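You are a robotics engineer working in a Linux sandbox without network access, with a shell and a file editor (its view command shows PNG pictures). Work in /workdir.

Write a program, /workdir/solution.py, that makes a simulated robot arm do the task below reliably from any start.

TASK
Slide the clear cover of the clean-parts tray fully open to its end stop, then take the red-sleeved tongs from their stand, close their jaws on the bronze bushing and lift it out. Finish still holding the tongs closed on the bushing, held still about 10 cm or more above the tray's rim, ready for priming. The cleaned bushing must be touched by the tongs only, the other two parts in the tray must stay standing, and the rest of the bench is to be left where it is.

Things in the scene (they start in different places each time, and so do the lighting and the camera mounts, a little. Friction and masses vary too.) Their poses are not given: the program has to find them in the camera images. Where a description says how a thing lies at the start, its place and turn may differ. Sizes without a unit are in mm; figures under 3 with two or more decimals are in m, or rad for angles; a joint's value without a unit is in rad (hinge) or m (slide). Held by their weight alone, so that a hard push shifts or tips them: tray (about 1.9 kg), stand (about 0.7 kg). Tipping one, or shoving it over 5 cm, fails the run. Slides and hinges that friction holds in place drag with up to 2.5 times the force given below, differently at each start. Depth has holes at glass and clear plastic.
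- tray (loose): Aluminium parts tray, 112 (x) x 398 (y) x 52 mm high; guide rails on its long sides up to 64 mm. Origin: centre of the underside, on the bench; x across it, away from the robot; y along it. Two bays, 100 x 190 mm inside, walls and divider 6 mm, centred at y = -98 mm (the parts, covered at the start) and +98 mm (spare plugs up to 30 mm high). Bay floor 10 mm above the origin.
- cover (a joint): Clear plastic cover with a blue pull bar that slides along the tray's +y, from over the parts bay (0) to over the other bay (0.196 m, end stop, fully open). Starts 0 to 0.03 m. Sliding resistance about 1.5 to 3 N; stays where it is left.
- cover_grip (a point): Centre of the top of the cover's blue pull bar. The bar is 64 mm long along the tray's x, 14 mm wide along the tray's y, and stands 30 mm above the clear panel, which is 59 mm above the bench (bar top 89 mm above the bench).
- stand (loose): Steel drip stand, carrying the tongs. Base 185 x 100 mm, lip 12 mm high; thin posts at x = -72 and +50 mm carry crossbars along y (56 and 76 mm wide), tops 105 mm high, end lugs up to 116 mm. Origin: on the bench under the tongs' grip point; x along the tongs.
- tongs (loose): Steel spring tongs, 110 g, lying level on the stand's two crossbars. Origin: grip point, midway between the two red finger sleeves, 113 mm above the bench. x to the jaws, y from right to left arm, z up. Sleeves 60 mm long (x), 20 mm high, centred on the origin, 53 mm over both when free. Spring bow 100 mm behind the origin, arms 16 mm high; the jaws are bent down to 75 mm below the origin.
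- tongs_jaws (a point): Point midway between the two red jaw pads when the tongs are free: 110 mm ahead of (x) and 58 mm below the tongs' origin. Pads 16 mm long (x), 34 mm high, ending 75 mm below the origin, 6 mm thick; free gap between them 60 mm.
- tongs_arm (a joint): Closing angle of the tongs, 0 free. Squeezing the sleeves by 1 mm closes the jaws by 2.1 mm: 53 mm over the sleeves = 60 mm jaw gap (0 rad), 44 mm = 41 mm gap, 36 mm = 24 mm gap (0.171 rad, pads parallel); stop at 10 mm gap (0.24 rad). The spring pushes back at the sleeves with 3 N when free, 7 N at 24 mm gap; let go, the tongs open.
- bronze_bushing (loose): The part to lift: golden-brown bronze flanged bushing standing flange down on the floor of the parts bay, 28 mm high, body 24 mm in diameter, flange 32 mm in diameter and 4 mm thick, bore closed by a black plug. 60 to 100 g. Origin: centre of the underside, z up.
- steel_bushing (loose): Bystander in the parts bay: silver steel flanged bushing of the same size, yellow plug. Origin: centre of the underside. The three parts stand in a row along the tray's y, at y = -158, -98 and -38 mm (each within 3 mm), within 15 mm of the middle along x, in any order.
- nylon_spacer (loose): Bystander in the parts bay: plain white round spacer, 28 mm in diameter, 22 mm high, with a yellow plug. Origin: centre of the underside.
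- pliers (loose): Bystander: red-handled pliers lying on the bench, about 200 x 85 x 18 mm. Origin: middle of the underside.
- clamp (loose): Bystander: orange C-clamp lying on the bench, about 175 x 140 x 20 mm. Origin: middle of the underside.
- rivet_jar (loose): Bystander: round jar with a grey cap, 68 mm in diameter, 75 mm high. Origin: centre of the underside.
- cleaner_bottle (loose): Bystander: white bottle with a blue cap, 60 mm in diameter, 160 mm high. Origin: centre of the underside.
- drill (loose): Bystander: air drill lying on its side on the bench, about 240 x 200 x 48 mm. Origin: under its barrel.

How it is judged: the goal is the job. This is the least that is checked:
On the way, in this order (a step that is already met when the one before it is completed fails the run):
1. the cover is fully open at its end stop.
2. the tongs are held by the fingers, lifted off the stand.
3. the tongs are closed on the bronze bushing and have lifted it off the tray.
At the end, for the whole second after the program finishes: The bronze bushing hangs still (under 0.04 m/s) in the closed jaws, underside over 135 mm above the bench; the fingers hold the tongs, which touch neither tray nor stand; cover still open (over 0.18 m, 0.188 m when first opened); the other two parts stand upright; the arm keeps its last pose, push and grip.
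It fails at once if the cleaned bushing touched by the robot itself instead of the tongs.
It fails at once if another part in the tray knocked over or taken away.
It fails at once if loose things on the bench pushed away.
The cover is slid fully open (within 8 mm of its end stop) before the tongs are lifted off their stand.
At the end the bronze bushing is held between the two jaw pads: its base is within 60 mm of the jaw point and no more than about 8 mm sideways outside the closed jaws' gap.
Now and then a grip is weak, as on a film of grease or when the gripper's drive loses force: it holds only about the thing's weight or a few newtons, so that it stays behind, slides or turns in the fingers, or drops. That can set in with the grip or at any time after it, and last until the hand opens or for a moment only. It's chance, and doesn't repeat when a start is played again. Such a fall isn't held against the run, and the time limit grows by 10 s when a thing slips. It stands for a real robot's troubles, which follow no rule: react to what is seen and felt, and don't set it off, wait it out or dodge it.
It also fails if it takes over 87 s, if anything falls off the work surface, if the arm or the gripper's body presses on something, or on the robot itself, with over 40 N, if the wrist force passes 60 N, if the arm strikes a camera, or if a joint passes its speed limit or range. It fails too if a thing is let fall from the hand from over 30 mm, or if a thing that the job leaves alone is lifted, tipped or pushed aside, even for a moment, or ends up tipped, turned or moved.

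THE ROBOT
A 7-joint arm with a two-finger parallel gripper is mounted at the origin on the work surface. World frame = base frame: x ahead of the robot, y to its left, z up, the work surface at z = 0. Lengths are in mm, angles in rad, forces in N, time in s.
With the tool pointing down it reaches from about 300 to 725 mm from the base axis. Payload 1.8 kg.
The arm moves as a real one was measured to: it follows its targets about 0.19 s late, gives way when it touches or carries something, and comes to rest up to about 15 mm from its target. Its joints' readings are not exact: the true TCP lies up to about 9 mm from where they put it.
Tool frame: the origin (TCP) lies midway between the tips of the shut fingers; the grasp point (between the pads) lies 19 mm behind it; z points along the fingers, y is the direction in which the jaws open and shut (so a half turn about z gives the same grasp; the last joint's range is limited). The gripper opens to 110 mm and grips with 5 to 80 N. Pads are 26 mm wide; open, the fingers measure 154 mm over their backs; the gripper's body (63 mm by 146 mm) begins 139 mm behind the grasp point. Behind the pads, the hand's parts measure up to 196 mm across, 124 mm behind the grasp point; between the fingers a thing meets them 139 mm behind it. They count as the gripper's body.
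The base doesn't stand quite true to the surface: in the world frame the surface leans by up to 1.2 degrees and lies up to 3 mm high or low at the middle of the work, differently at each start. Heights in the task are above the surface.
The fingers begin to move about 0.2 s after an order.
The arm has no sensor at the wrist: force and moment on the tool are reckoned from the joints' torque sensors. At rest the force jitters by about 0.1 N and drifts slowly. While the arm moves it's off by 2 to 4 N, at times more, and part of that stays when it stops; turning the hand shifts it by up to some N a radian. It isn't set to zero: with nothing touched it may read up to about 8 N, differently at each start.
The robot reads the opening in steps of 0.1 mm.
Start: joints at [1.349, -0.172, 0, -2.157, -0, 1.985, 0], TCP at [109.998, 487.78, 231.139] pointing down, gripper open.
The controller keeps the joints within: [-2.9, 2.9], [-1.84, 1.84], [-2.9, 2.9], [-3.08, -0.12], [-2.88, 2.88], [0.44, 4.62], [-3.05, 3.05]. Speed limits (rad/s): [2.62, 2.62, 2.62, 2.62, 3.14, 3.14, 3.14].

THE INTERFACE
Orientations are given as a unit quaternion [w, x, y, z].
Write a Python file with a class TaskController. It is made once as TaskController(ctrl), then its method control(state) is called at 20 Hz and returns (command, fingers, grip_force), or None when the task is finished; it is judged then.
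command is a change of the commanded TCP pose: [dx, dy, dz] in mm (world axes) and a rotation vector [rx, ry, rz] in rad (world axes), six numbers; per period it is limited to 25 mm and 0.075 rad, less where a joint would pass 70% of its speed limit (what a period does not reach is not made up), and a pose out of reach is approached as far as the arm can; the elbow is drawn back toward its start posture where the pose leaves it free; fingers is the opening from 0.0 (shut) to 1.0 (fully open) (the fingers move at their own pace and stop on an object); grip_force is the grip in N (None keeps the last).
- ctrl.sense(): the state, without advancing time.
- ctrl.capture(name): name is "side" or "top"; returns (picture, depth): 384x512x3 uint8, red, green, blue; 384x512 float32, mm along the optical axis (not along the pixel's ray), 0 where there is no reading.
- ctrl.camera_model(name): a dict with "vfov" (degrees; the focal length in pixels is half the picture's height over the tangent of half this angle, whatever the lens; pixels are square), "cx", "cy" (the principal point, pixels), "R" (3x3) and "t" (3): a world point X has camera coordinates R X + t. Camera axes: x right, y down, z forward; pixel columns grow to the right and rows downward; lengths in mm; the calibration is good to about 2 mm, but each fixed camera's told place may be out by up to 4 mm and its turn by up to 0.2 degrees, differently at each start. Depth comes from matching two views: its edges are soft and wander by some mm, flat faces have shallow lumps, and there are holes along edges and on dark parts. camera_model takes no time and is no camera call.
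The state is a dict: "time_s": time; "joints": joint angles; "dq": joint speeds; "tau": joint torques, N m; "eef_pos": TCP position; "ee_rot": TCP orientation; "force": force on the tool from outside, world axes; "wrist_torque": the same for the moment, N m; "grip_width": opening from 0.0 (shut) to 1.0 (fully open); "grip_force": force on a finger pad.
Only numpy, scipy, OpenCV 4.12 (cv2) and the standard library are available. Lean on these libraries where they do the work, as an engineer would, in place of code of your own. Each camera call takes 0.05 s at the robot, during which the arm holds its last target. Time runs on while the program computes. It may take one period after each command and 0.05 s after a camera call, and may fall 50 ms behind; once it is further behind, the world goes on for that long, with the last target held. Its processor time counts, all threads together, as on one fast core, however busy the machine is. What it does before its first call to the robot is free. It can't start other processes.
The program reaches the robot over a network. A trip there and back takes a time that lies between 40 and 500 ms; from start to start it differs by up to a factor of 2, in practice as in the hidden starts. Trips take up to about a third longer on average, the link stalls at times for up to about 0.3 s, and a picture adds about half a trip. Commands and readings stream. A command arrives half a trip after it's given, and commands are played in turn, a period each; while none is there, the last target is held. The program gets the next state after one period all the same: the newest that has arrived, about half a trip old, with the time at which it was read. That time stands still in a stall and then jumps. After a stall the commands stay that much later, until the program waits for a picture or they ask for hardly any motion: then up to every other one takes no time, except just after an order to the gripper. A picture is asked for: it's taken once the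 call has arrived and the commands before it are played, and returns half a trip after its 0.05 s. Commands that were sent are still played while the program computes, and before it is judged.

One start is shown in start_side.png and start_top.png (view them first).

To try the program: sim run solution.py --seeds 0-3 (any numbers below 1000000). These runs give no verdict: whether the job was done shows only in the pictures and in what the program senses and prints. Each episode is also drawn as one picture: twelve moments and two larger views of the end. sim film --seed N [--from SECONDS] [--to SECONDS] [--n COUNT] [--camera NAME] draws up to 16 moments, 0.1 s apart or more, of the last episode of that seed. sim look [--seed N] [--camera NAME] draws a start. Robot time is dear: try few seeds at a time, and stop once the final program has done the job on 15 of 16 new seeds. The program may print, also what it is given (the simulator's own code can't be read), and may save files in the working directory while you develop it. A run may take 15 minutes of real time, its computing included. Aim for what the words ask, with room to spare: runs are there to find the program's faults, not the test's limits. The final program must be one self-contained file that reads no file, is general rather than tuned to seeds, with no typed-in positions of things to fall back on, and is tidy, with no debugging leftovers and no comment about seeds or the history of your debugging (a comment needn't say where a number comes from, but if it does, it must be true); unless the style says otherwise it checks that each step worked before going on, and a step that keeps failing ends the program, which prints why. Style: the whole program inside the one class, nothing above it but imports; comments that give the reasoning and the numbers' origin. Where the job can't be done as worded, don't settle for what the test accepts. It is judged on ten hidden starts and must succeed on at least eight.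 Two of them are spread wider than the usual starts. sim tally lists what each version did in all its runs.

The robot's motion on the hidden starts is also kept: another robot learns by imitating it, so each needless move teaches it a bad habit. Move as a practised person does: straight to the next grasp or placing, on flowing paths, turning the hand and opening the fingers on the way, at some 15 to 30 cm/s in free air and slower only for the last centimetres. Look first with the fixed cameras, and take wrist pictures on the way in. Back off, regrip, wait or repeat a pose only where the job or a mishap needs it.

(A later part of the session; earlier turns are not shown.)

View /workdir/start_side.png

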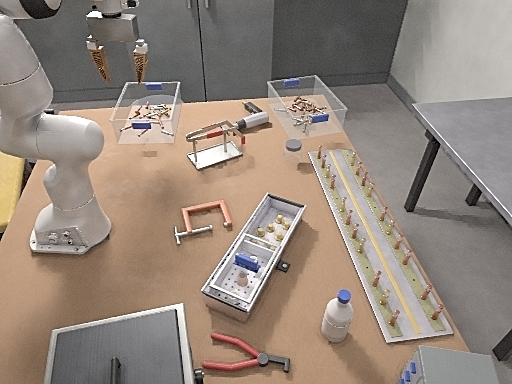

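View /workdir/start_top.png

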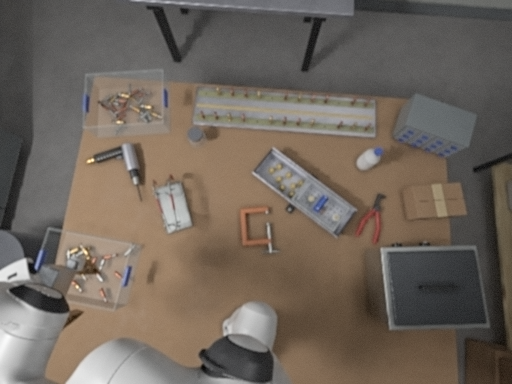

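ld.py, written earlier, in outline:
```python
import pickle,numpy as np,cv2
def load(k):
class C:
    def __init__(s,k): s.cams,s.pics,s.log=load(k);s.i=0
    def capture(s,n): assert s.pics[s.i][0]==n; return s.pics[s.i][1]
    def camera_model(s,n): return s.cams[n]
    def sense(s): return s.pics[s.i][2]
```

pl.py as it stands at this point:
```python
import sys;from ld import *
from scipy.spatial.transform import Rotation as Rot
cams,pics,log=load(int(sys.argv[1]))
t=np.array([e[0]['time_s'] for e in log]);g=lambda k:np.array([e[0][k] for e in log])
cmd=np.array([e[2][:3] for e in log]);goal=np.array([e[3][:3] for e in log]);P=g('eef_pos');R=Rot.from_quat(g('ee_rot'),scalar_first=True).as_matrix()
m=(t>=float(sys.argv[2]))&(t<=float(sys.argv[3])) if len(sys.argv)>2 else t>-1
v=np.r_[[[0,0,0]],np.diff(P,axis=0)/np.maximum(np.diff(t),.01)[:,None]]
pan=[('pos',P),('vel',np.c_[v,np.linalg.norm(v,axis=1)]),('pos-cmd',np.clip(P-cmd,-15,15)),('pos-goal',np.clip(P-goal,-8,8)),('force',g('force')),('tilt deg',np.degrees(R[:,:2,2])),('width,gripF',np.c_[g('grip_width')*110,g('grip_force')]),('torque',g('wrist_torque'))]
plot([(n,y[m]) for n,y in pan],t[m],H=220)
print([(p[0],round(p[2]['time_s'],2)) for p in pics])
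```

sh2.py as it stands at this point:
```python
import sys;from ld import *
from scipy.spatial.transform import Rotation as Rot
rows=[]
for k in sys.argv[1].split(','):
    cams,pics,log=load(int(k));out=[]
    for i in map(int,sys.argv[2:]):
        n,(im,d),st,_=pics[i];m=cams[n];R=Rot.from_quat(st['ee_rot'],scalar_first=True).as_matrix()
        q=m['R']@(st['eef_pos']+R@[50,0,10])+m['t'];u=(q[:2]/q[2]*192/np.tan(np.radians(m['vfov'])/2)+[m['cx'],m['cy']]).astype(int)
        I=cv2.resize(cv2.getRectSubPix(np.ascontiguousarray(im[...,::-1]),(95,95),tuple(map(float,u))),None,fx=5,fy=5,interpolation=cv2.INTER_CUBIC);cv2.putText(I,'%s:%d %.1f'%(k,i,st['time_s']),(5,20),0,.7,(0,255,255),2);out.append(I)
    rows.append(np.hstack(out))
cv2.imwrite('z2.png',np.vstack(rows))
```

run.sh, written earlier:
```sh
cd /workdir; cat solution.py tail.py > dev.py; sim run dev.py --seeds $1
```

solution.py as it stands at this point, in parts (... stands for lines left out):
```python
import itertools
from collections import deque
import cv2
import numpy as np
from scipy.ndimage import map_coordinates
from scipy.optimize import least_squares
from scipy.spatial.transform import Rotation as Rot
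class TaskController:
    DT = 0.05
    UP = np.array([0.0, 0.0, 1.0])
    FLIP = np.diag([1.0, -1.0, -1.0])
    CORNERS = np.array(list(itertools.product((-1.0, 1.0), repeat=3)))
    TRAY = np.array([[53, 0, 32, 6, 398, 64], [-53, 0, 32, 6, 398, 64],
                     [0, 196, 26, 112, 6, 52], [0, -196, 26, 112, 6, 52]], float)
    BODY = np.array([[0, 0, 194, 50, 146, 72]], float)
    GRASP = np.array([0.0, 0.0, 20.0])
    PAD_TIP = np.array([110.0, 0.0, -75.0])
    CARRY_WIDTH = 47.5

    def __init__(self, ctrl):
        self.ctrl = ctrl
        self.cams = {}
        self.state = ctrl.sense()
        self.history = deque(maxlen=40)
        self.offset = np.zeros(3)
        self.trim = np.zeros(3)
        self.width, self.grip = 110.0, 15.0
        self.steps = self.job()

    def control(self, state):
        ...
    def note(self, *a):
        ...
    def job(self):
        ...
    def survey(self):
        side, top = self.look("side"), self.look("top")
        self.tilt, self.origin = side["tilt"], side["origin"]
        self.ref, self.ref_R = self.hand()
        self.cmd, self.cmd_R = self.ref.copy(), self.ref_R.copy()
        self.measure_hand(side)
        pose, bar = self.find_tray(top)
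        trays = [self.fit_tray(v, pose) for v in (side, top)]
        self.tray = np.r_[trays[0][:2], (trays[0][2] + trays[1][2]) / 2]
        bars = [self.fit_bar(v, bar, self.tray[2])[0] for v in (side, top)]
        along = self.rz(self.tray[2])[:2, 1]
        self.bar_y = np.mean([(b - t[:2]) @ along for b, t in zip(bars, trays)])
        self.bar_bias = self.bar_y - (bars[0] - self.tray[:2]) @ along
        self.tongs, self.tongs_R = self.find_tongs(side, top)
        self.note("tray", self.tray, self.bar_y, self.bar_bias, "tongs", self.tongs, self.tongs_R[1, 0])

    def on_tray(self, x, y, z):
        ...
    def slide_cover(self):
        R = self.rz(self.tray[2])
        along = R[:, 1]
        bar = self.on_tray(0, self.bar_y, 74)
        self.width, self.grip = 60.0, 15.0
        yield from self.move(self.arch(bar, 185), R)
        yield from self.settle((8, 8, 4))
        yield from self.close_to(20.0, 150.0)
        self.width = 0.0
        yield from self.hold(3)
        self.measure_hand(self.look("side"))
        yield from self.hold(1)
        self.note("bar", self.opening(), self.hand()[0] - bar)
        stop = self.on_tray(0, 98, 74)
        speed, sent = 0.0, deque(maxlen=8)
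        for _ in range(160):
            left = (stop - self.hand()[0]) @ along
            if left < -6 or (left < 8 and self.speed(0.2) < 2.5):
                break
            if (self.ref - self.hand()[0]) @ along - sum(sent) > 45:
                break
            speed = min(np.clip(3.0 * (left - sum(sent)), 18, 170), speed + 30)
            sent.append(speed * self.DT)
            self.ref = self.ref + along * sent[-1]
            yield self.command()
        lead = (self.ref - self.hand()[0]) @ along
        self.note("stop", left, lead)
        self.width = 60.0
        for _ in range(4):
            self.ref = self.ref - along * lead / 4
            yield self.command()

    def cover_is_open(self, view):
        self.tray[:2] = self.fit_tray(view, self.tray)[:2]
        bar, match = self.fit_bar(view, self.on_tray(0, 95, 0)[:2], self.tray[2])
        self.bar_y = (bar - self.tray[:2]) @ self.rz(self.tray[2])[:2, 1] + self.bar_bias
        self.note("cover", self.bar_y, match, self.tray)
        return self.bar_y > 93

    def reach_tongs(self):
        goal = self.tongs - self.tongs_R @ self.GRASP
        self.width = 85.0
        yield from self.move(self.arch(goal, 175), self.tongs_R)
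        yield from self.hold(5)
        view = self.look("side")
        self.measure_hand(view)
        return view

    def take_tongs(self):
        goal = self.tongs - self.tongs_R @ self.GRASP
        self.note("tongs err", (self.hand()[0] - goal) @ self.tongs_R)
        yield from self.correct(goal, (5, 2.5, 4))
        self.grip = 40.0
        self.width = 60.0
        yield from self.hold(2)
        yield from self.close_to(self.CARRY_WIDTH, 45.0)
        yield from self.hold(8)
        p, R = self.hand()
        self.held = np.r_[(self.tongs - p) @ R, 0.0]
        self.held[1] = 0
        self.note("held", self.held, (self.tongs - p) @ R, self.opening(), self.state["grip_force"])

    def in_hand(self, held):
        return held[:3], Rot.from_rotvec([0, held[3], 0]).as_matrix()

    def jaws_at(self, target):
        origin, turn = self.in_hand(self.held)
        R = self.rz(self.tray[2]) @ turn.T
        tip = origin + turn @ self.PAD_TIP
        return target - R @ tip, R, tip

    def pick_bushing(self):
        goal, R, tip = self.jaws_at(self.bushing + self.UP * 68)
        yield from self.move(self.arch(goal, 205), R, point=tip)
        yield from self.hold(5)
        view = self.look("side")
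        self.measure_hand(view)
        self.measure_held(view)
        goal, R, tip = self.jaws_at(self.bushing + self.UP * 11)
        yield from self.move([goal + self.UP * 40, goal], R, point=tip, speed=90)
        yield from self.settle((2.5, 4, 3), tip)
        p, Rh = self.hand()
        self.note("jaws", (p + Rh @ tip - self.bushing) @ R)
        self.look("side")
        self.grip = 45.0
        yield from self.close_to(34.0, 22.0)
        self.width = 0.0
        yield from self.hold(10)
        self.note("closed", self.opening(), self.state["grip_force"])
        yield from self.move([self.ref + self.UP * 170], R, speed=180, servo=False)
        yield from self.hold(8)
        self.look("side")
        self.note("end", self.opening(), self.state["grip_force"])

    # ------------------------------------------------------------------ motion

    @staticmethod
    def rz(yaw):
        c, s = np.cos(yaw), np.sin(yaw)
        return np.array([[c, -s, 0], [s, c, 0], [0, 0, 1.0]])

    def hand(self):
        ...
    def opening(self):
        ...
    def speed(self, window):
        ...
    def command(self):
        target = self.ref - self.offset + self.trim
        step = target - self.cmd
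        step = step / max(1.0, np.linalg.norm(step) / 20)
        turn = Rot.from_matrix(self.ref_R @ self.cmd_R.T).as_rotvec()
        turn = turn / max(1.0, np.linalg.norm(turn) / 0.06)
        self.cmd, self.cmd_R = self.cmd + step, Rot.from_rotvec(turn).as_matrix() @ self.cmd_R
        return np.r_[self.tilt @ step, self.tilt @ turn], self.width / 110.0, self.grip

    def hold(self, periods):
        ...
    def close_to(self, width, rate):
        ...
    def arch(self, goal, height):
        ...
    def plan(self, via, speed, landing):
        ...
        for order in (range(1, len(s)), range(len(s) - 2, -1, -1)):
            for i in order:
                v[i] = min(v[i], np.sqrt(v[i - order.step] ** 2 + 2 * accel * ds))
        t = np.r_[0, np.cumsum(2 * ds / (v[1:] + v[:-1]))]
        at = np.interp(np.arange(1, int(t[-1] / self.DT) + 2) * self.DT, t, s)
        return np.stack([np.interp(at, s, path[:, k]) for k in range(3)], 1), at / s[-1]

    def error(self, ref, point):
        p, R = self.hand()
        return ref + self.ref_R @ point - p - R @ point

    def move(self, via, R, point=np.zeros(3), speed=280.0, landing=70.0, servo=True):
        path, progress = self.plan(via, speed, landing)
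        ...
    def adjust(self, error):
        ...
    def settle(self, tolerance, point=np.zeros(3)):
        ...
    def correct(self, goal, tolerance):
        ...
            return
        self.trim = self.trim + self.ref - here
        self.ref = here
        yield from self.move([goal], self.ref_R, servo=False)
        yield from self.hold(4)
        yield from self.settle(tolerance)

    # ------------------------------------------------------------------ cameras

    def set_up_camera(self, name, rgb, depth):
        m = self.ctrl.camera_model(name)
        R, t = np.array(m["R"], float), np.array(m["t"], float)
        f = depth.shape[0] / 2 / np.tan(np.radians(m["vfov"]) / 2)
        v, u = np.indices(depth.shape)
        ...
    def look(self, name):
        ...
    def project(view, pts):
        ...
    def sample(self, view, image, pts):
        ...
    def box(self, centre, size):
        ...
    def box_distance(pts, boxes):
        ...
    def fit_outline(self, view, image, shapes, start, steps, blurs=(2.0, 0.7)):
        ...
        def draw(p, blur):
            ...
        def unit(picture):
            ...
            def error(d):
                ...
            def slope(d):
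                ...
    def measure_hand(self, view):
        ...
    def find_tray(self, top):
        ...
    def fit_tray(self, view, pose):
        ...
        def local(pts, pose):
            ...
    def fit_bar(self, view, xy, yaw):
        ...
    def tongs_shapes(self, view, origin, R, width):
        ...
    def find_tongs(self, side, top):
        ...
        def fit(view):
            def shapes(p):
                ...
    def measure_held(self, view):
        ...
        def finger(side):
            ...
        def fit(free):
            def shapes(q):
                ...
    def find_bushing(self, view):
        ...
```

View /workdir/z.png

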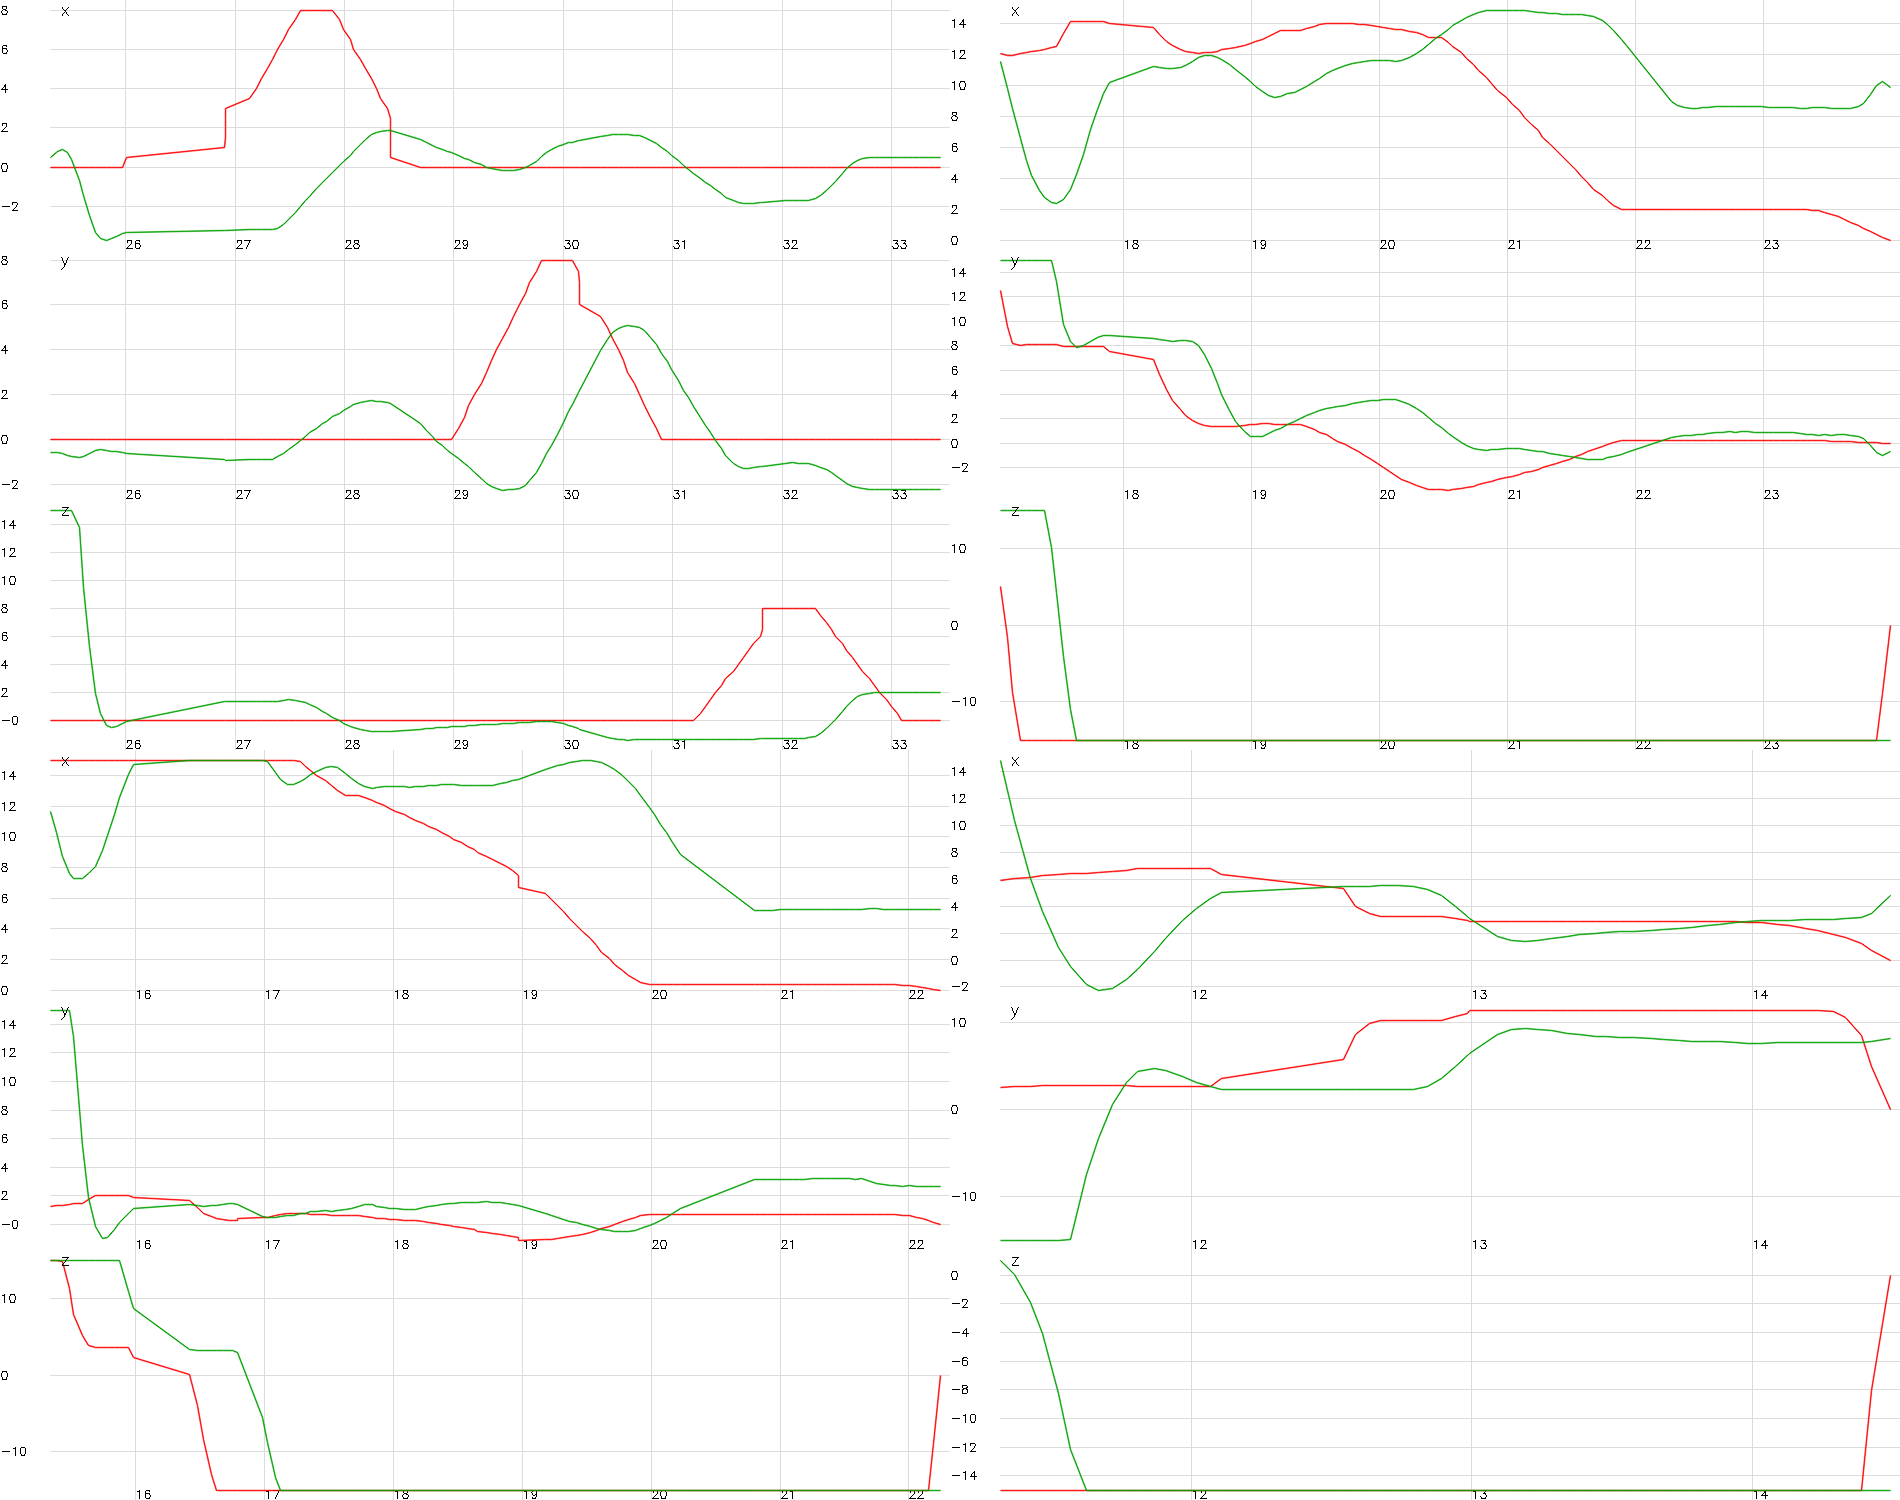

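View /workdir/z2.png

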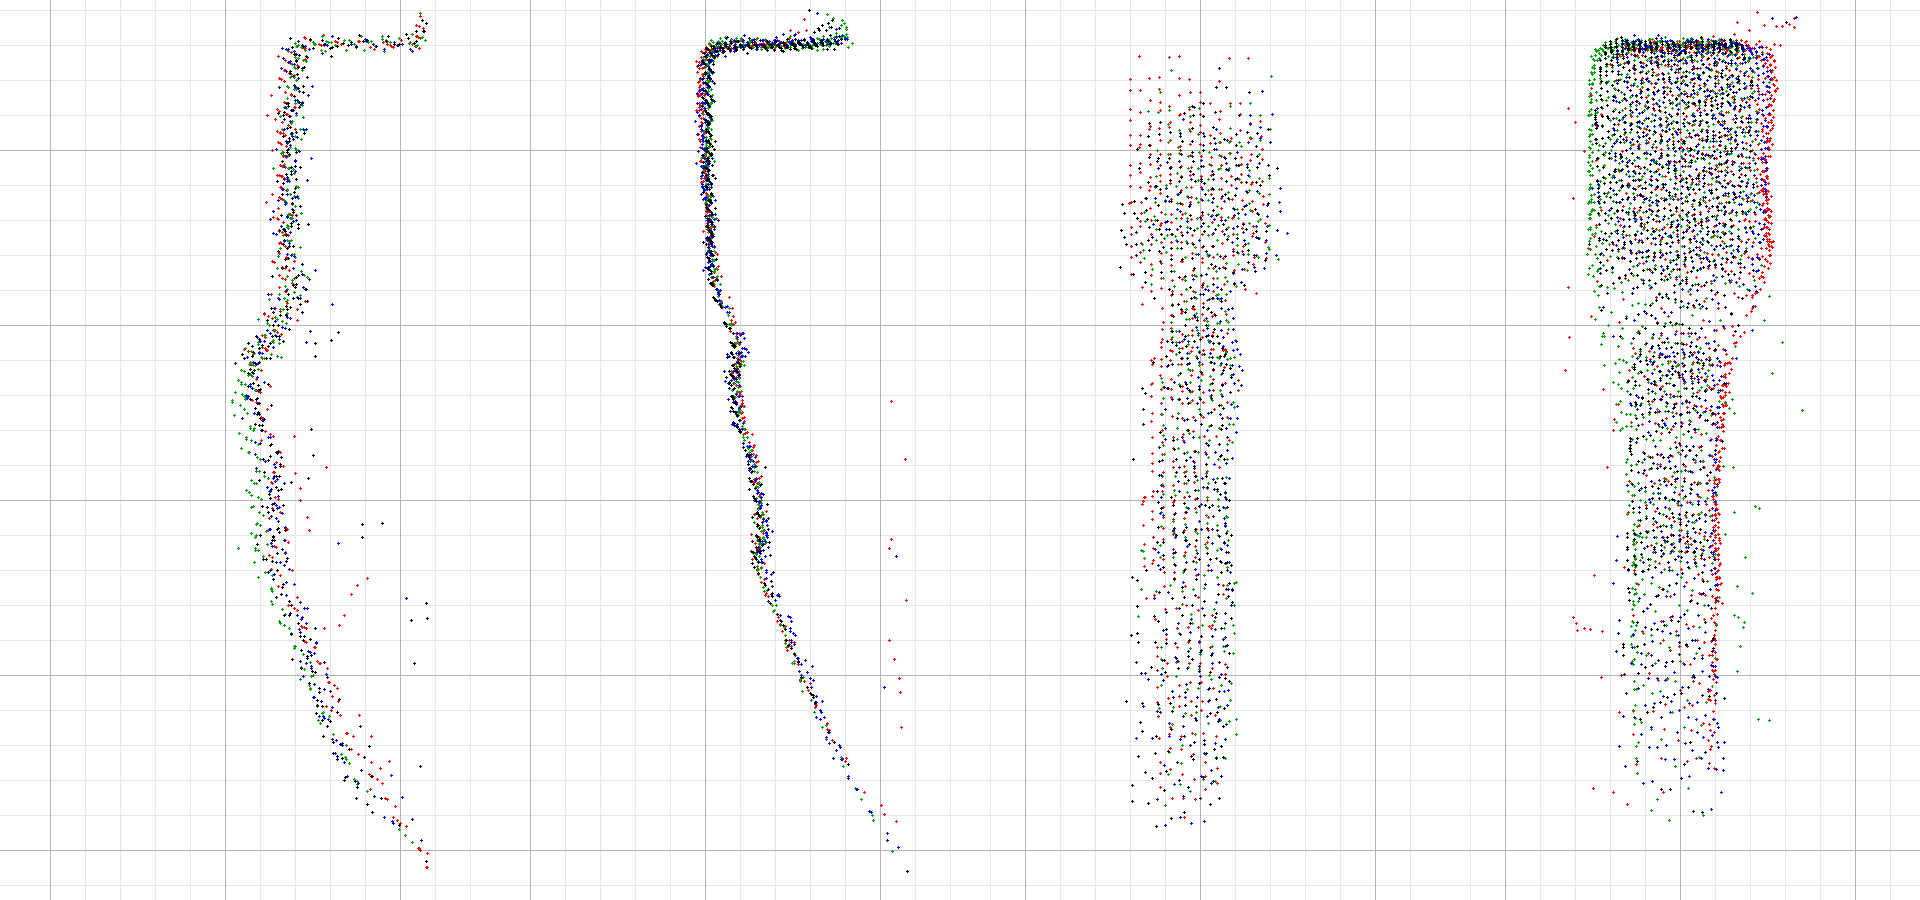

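```bash
cd /workdir; python3 - <<'E'
s=open('solution.py').read()
def cut(a,b,new):
    global s
    i=s.index(a); j=s.index(b,i); s=s[:i]+new+s[j:]
s=s.replace('[[0, 0, 194, 50, 146, 72]]','[[2, 0, 189, 50, 146, 72]]').replace('> 168)','> 163)').replace('< 220)','< 215)')
s=s.replace('        self.trim = np.zeros(3)\n','').replace('self.ref - self.offset + self.trim','self.ref - self.offset')
s=s.replace('''        self.ref, self.ref_R = self.hand()
''','''        self.ref, self.ref_R = self.hand()
''')
cut('    def error(self, ref','    # ------------------------------------------------------------------ cameras','''    def move(self, via, R, speed=280.0, landing=70.0, going=lambda: True):
        path, progress = self.plan(via, speed, landing)
        R0, self.goal = self.ref_R, via[-1]
        turn = Rot.from_matrix(R @ R0.T).as_rotvec()
        for p, share in zip(path, progress):
            if not going():
                return False
            u = np.clip((share - 0.1) / 0.7, 0, 1)
            self.ref, self.ref_R = p, Rot.from_rotvec(turn * u * u * (3 - 2 * u)).as_matrix() @ R0
            yield self.command()
        return True

    def miss(self, target, point):
        p, R = self.hand()
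        return target - p - R @ point

    def come_to_rest(self):
        yield from self.hold(6)
        for _ in range(20):
            if self.speed(0.1) < 15:
                break
            yield self.command()

    def descend(self, target, point, tolerance, speed=110.0):
        goal = self.ref + self.miss(target, point)
        above = np.r_[goal[:2], goal[2] + 0.7 * (self.ref[2] - goal[2])]
        yield from self.move([above, goal], self.ref_R, speed)
        return (yield from self.settle(target, point, tolerance))

    def settle(self, target, point, tolerance):
        for _ in range(5):
            yield from self.come_to_rest()
            miss = self.miss(target, point)
            self.note("miss", miss @ self.ref_R)
            if np.all(abs(miss @ self.ref_R) < tolerance):
                return True
            yield from self.move([self.ref + miss], self.ref_R)
            yield from self.hold(3)
        return False

''')
s=s.replace('yield from self.settle((8, 8, 4))','yield from self.settle(bar, np.zeros(3), (14, 14, 6))')
s=s.replace("left = (stop - self.hand()[0]) @ along\n","left = (stop - self.hand()[0]) @ along + max(0.0, self.opening() - 14) / 2\n")
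cut('    def reach_tongs','    def in_hand','''    def reach_tongs(self):
        goal = self.tongs - self.tongs_R @ self.GRASP + self.UP * 40
        self.width = 80.0
        yield from self.move(self.arch(goal, 180), self.tongs_R, landing=120)
        yield from self.hold(5)
        view = self.look("side")
        self.measure_hand(view)
        return view

    def take_tongs(self):
        yield from self.descend(self.tongs, self.GRASP, (7, 3.5, 5))
        self.grip = 45.0
        self.width = 60.0
        yield from self.hold(2)
        yield from self.close_to(self.CARRY_WIDTH, 45.0)
        yield from self.hold(9)
        p, R = self.hand()
        self.held = np.r_[(self.tongs - p) @ R, 0.0]
        self.held[1] = 0
        self.note("held", self.held, (self.tongs - p) @ R, self.opening(), self.state["grip_force"])

''')
cut('    def pick_bushing','    # ------------------------------------------------------------------ motion','''    def pick_bushing(self):
        goal, R, tip = self.jaws_at(self.bushing + self.UP * 68)
        ok = yield from self.move(self.arch(goal, 205), R, going=lambda: self.state["grip_force"] > 1)
        yield from self.hold(5)
        view = self.look("side")
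        if not ok:
            yield from self.hold(15)
            self.look("side"), self.look("top")
            raise RuntimeError("LOST TONGS")
        self.measure_hand(view)
        self.measure_held(view)
        goal, R, tip = self.jaws_at(self.bushing + self.UP * 11)
        yield from self.descend(self.bushing + self.UP * 11, tip, (4, 6, 5))
        self.look("side")
        yield from self.close_to(35.0, 25.0)
        self.width = 0.0
        yield from self.hold(10)
        self.note("closed", self.opening(), self.state["grip_force"])
        yield from self.move([self.ref + self.UP * 170], self.ref_R, speed=180)
        yield from self.hold(8)
        self.look("side")
        self.note("end", self.opening(), self.state["grip_force"])

''')
open('solution.py','w').write(s)
E
bash run.sh 4-11 | grep -v "offset\|drawn\|printed\|find tongs"
```

```text
seed 4: ran (23.63 s, 0.18 s of it while the program computed)
  peaks (forces smoothed over 0.04 s; joint_speed as a share of its limit): {'wrist_N': 6.32, 'joint_speed': 0.27}
    /workdir/logs/r004.pkl
    0.5 tray [ 552.71 -128.89   -0.  ] -77.55336741591314 3.0968852207324034 tongs [468.   296.78 113.  ] 0.012184642078363618
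    5.2 miss [ 1.91  1.61 -0.97]
    6.1 bar 12.941176470588236 [ 0.29  3.78 -5.55]
    8.9 stop -1.3226645160349284 19.00097342460562
    11.8 cover 98.1990161780714 0.98846126 [ 553.56 -127.3    -0.  ]
    11.8 bushing -12.0 -158.0 13.976584 0.4621337
    12.9 miss [ 0.25 -0.86 -1.13]
    13.8 held [-0.76  0.   19.16  0.  ] [-0.76 -0.14 19.16] 47.72705882352941 4.077766454138327
    17.7 in hand [ 1.49  5.71 19.16  0.  ] 0.860216
    17.7 in hand [ 0.72  4.   20.87 -0.01] 0.8580959
    18.9 miss [ 0.02 -1.02  0.13]
    20.2 closed 33.33647058823529 44.994335413466615
    22.3 end 33.33647058823529 44.99445910929353
seed 5: ran (23.01 s, 0.16 s of it while the program computed)
  peaks (forces smoothed over 0.04 s; joint_speed as a share of its limit): {'wrist_N': 7.08, 'joint_speed': 0.26}
    /workdir/logs/r004.pkl
    0.6 tray [638.34 -22.95  -0.04] -96.49035245877542 2.341551442435204 tongs [461.1  253.13 113.  ] 0.3170345970031564
    5.1 miss [ 2.02  0.48 -1.33]
    6.0 bar 12.83764705882353 [-0.1   3.29 -3.81]
    8.7 stop -2.1150510071745074 23.31498159290734
    11.5 cover 100.03598367440105 0.9804774 [637.56 -20.35  -0.04]
    11.5 bushing 16.0 -157.0 8.97101 0.54029953
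    12.7 miss [ 0.28 -1.68 -0.01]
    13.5 held [-0.32  0.   19.99  0.  ] [-0.32 -0.12 19.99] 48.141176470588235 3.8676861085396297
    17.0 in hand [-1.76  0.98 19.99  0.  ] 0.8769305
    17.0 in hand [-0.53  0.68 21.25  0.03] 0.88736254
    18.2 miss [ 0.58 -0.21  0.6 ]
    19.5 closed 33.44 44.96582760562447
    21.6 end 33.44 44.962290001436536
seed 6: ran (23.22 s, 0.19 s of it while the program computed)
  peaks (forces smoothed over 0.04 s; joint_speed as a share of its limit): {'wrist_N': 5.41, 'joint_speed': 0.28}
    /workdir/logs/r004.pkl
    0.4 tray [ 505.83 -159.6    -0.56] -77.45434618675438 2.452795256680261 tongs [518.68 243.22 113.  ] -0.25544066964818724
    5.0 miss [ 0.61  3.02 -1.67]
    6.0 bar 12.52705882352941 [-1.42  1.74  2.26]
    8.7 stop 0.7157898525246577 14.458984511128486
    11.6 cover 97.61563682871233 0.98591936 [ 505.69 -159.22   -0.56]
    11.6 bushing -6.0 -158.0 16.296793 0.52297163
    12.6 miss [ 0.18 -1.17 -1.17]
    13.4 held [-1.05  0.   19.17  0.  ] [-1.05 -0.29 19.17] 48.451764705882354 3.923869811114855
    17.3 in hand [ 0.61  2.42 19.17  0.  ] 0.88164455
    17.3 in hand [ 0.27  1.69 18.88 -0.02] 0.8850357
    18.5 miss [ 0.39 -1.23  1.13]
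    19.7 closed 33.23294117647058 44.97253962072136
    21.9 end 33.23294117647058 44.972715445328504
seed 7: ran (25.19 s, 0.19 s of it while the program computed)
  peaks (forces smoothed over 0.04 s; joint_speed as a share of its limit): {'wrist_N': 6.75, 'joint_speed': 0.34}
    /workdir/logs/r004.pkl
    0.5 tray [ 604.31 -237.53    0.09] -79.57936450288776 3.255921193374647 tongs [515.69 418.53 113.  ] -0.5239928724903206
    5.5 miss [ 0.81 -4.01 -0.92]
    6.3 bar 12.941176470588236 [ 2.25  1.44 -3.89]
    8.9 stop 0.017621652822954227 21.562698679778247
    12.9 cover 99.75529958504733 0.96533704 [ 604.31 -237.09    0.09]
    12.9 bushing -12.0 -98.0 9.377142 0.4771105
    14.0 miss [-1.02  0.79 -0.61]
    14.8 held [-3.84  0.   18.93  0.  ] [-3.84  0.38 18.93] 47.72705882352941 4.085908421839122
    19.3 in hand [-0.17  4.52 18.93  0.  ] 0.81632805
    19.3 in hand [ 0.13  3.16 20.98  0.02] 0.8165452
    20.5 miss [-0.93 -1.21 -0.21]
    21.8 closed 33.23294117647058 44.99754655969972
    23.8 end 33.23294117647058 44.997203131523605
seed 8: ran (23.54 s, 0.19 s of it while the program computed)
  peaks (forces smoothed over 0.04 s; joint_speed as a share of its limit): {'wrist_N': 6.19, 'joint_speed': 0.31}
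    /workdir/logs/r005.pkl
    0.5 tray [581.34 -83.41  -0.08] -88.0515166908423 1.9541258544913234 tongs [491.16 274.34 113.  ] -0.3823851505960233
    5.2 miss [ 1.51  2.15 -1.66]
    6.2 bar 12.630588235294116 [-0.25  4.25 -0.69]
    9.0 stop -1.117999683834847 19.309163785672474
    11.9 cover 95.1544298599645 0.98599833 [582.2  -80.55  -0.08]
    11.9 bushing -1.0 -101.0 12.416468 0.49484634
    13.0 miss [ 0.25 -0.13  1.04]
    13.9 held [-0.8   0.   21.15  0.  ] [-0.8   0.07 21.15] 47.83058823529412 4.017637499605282
    17.3 in hand [-5.04  3.55 21.15  0.  ] 0.8975545
    17.3 in hand [-6.06  2.48 21.72 -0.02] 0.8959953
    18.7 miss [ 0.3  -0.69  0.49]
    20.1 closed 33.23294117647058 44.999446216388606
    22.2 end 33.23294117647058 44.99950545396132
seed 9: ran (23.84 s, 0.17 s of it while the program computed)
  peaks (forces smoothed over 0.04 s; joint_speed as a share of its limit): {'wrist_N': 5.45, 'joint_speed': 0.27}
    /workdir/logs/r007.pkl
    0.6 tray [ 585.5  -112.53    0.08] -90.71677730152766 2.9469054960504337 tongs [419.92 358.65 113.  ] -0.08578833897019707
    5.3 miss [ 1.17  0.29 -1.69]
    6.2 bar 12.941176470588236 [ 3.51  6.09 -6.54]
    8.6 stop 1.6750334974072416 17.148541703253144
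    11.9 cover 98.41901830403529 0.94358516 [ 584.95 -113.16    0.08]
    11.9 bushing -7.0 -38.0 10.763077 0.43374294
    13.1 miss [ 0.36 -0.25 -1.  ]
    14.0 held [-0.97  0.   19.39  0.  ] [-0.97  0.42 19.39] 48.03764705882353 3.9549356636416633
    17.7 in hand [-4.29  7.46 19.39  0.  ] 0.8572811
    17.7 in hand [-5.09  5.   22.18  0.  ] 0.849446
    18.9 miss [ 0.27 -0.94  0.22]
    20.2 closed 33.23294117647058 44.97994957946503
    22.4 end 33.23294117647058 44.97885990133
seed 10: ran (22.06 s, 0.19 s of it while the program computed)
  peaks (forces smoothed over 0.04 s; joint_speed as a share of its limit): {'wrist_N': 5.32, 'joint_speed': 0.4}
    /workdir/logs/r006.pkl
    0.4 tray [633.78 -61.63  -0.07] -72.8988172734941 1.4451729209690427 tongs [422.22 235.26 113.  ] -0.6225347150542372
    5.0 miss [ 1.24  0.28 -1.52]
    5.8 bar 12.941176470588236 [ 2.    2.33 -4.93]
    8.5 stop 1.1544261613904114 16.024670942795773
    11.3 cover 100.03850135961265 0.97710776 [634.09 -62.04  -0.07]
    11.3 bushing 12.0 -40.0 7.316887 0.42324847
    12.4 miss [ 1.77 -0.98  0.04]
    13.3 held [ 1.85  0.   19.95  0.  ] [ 1.85 -1.37 19.95] 47.6235294117647 4.065112288307091
    16.4 in hand [-0.54  2.58 19.95  0.  ] 0.88108754
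    16.4 in hand [ 1.54  1.81 23.7   0.05] 0.8982295
    17.5 miss [ 0.53 -0.34  0.48]
    18.7 closed 33.33647058823529 44.9339082951883
    20.7 end 33.33647058823529 44.9354905465043
seed 11: ran (21.58 s, 0.17 s of it while the program computed)
  peaks (forces smoothed over 0.04 s; joint_speed as a share of its limit): {'wrist_N': 7.86, 'joint_speed': 0.26}
    /workdir/logs/r008.pkl
    0.4 tray [512.48 -41.41  -0.43] -97.17612371730618 1.6141245975806413 tongs [527.22 269.18 113.  ] -0.3990557901244626
    4.5 miss [ 0.23  3.25 -1.48]
    5.3 bar 12.423529411764704 [-4.42  4.89  3.8 ]
    8.2 stop -0.35765190419596754 23.36558925806539
    10.7 cover 95.78884394234382 0.9893041 [512.82 -41.64  -0.43]
    10.7 bushing 13.0 -102.0 13.602247 0.48866552
    11.8 miss [-1.11 -2.1  -1.71]
    12.6 held [-2.14  0.   18.4   0.  ] [-2.14 -1.72 18.4 ] 47.72705882352941 4.101827734848484
    15.8 in hand [ 0.63  4.19 18.4   0.  ] 0.8434748
    15.8 in hand [ 1.5   2.93 20.42  0.01] 0.85313106
    17.0 miss [-0.27  1.04  0.61]
    18.2 closed 33.23294117647058 44.99495268421015
    20.2 end 33.23294117647058 44.994967876627925
8 run
```

```bash
cd /workdir; rm logs/r004.pkl; cat > t6.py <<'E'
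from ld import *;from solution import *
TaskController.note=lambda *a:None
for k in (1,2,3,5,6,7,8):
    c=C(k);T=TaskController(c);ol=T.look
    def L(n):
        if c.pics[c.i][0]!=n: c.i+=1
        return ol(n)
    T.look=L;T.survey();o=[T.offset.copy()]
    for i in (2,3,4,5,6): c.i=i;T.measure_hand(T.look('side'));o.append(T.offset.copy())
    print(k,*[x.round(1) for x in o])
    F=np.array([e[0]['grip_force'] for e in c.log]);W=np.array([e[0]['grip_width']*110 for e in c.log]);m=abs(W-47.5)<.4;m&=np.roll(m,3)
    print('    carry F',F[m].min().round(2),F[m].max().round(2),'bar W',W[W<14.5].min().round(1), np.ptp(W[W<14.5]).round(1))
E
python3 t6.py; python3 pl.py 7; python3 sh2.py 5,7,6,8 3 4 5 6
```

View /workdir/z2.png

```text
1 [ 0.7  8.8 -1.6] [ 2.9  9.4 -1.8] [ 0.6  8.4 -0.9] [ 2.3  6.4 -2.2] [ 1.2  6.  -2.3] [ 2.9  6.6 -1.6]
    carry F 3.91 4.05 bar W 12.5 1.6
2 [-2.4 -2.6 -1.1] [ 0.3  2.5 -0.9] [-4.3 -1.6 -3.6] [-3.9  2.5 -0.2] [-6.2  2.4  0.5] [-3.5  1.7 -1.3]
    carry F 3.92 4.01 bar W 12.3 0.6
3 [-1.2 -0.6 -4.7] [-1.8  5.8 -0.8] [-2.1 -0.2 -2.5] [ 0.8  3.2 -0.7] [ 0.6  2.7 -0.9] [-3.6  3.9 -1.9]
    carry F 3.61 4.32 bar W 11.9 0.1
5 [-4.  -6.6 -0.9] [-4.4 -1.2  0.8] [-7.3 -2.9  0.7] [-3.  -2.8  1.1] [-3.5 -3.7  1. ] [-2.8 -2.4  1.9]
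    carry F 3.89 4.04 bar W 12.6 0.0
6 [-9.2  3.2  2.7] [-6.9  8.8  0. ] [-9.4  8.7  3.1] [-6.8  7.8  0.2] [-7.5  6.4  0.2] [-5.2  7.2  1.2]
    carry F 3.96 4.11 bar W 12.9 0.0
7 [-8.6 -3.8  3.4] [-6.   5.7 -0.8] [-15.1   1.2   3.6] [-6.4  2.5 -0.4] [-6.9  2.3  0.9] [-5.   2.4 -0.6]
    carry F 3.86 3.99 bar W 12.9 0.0
8 [-2.4 -6.9  5.4] [-5.3  1.1  7.7] [-3.7 -3.2  4.7] [-4.8  1.3  5.9] [-5.2  1.   5.8] [-2.1  0.8  5.7]
    carry F 3.91 4.1 bar W 12.4 0.6
[('side', 0.27), ('top', 0.6), ('side', 6.14), ('side', 11.91), ('side', 17.67), ('side', 19.25), ('side', 22.44)]
```

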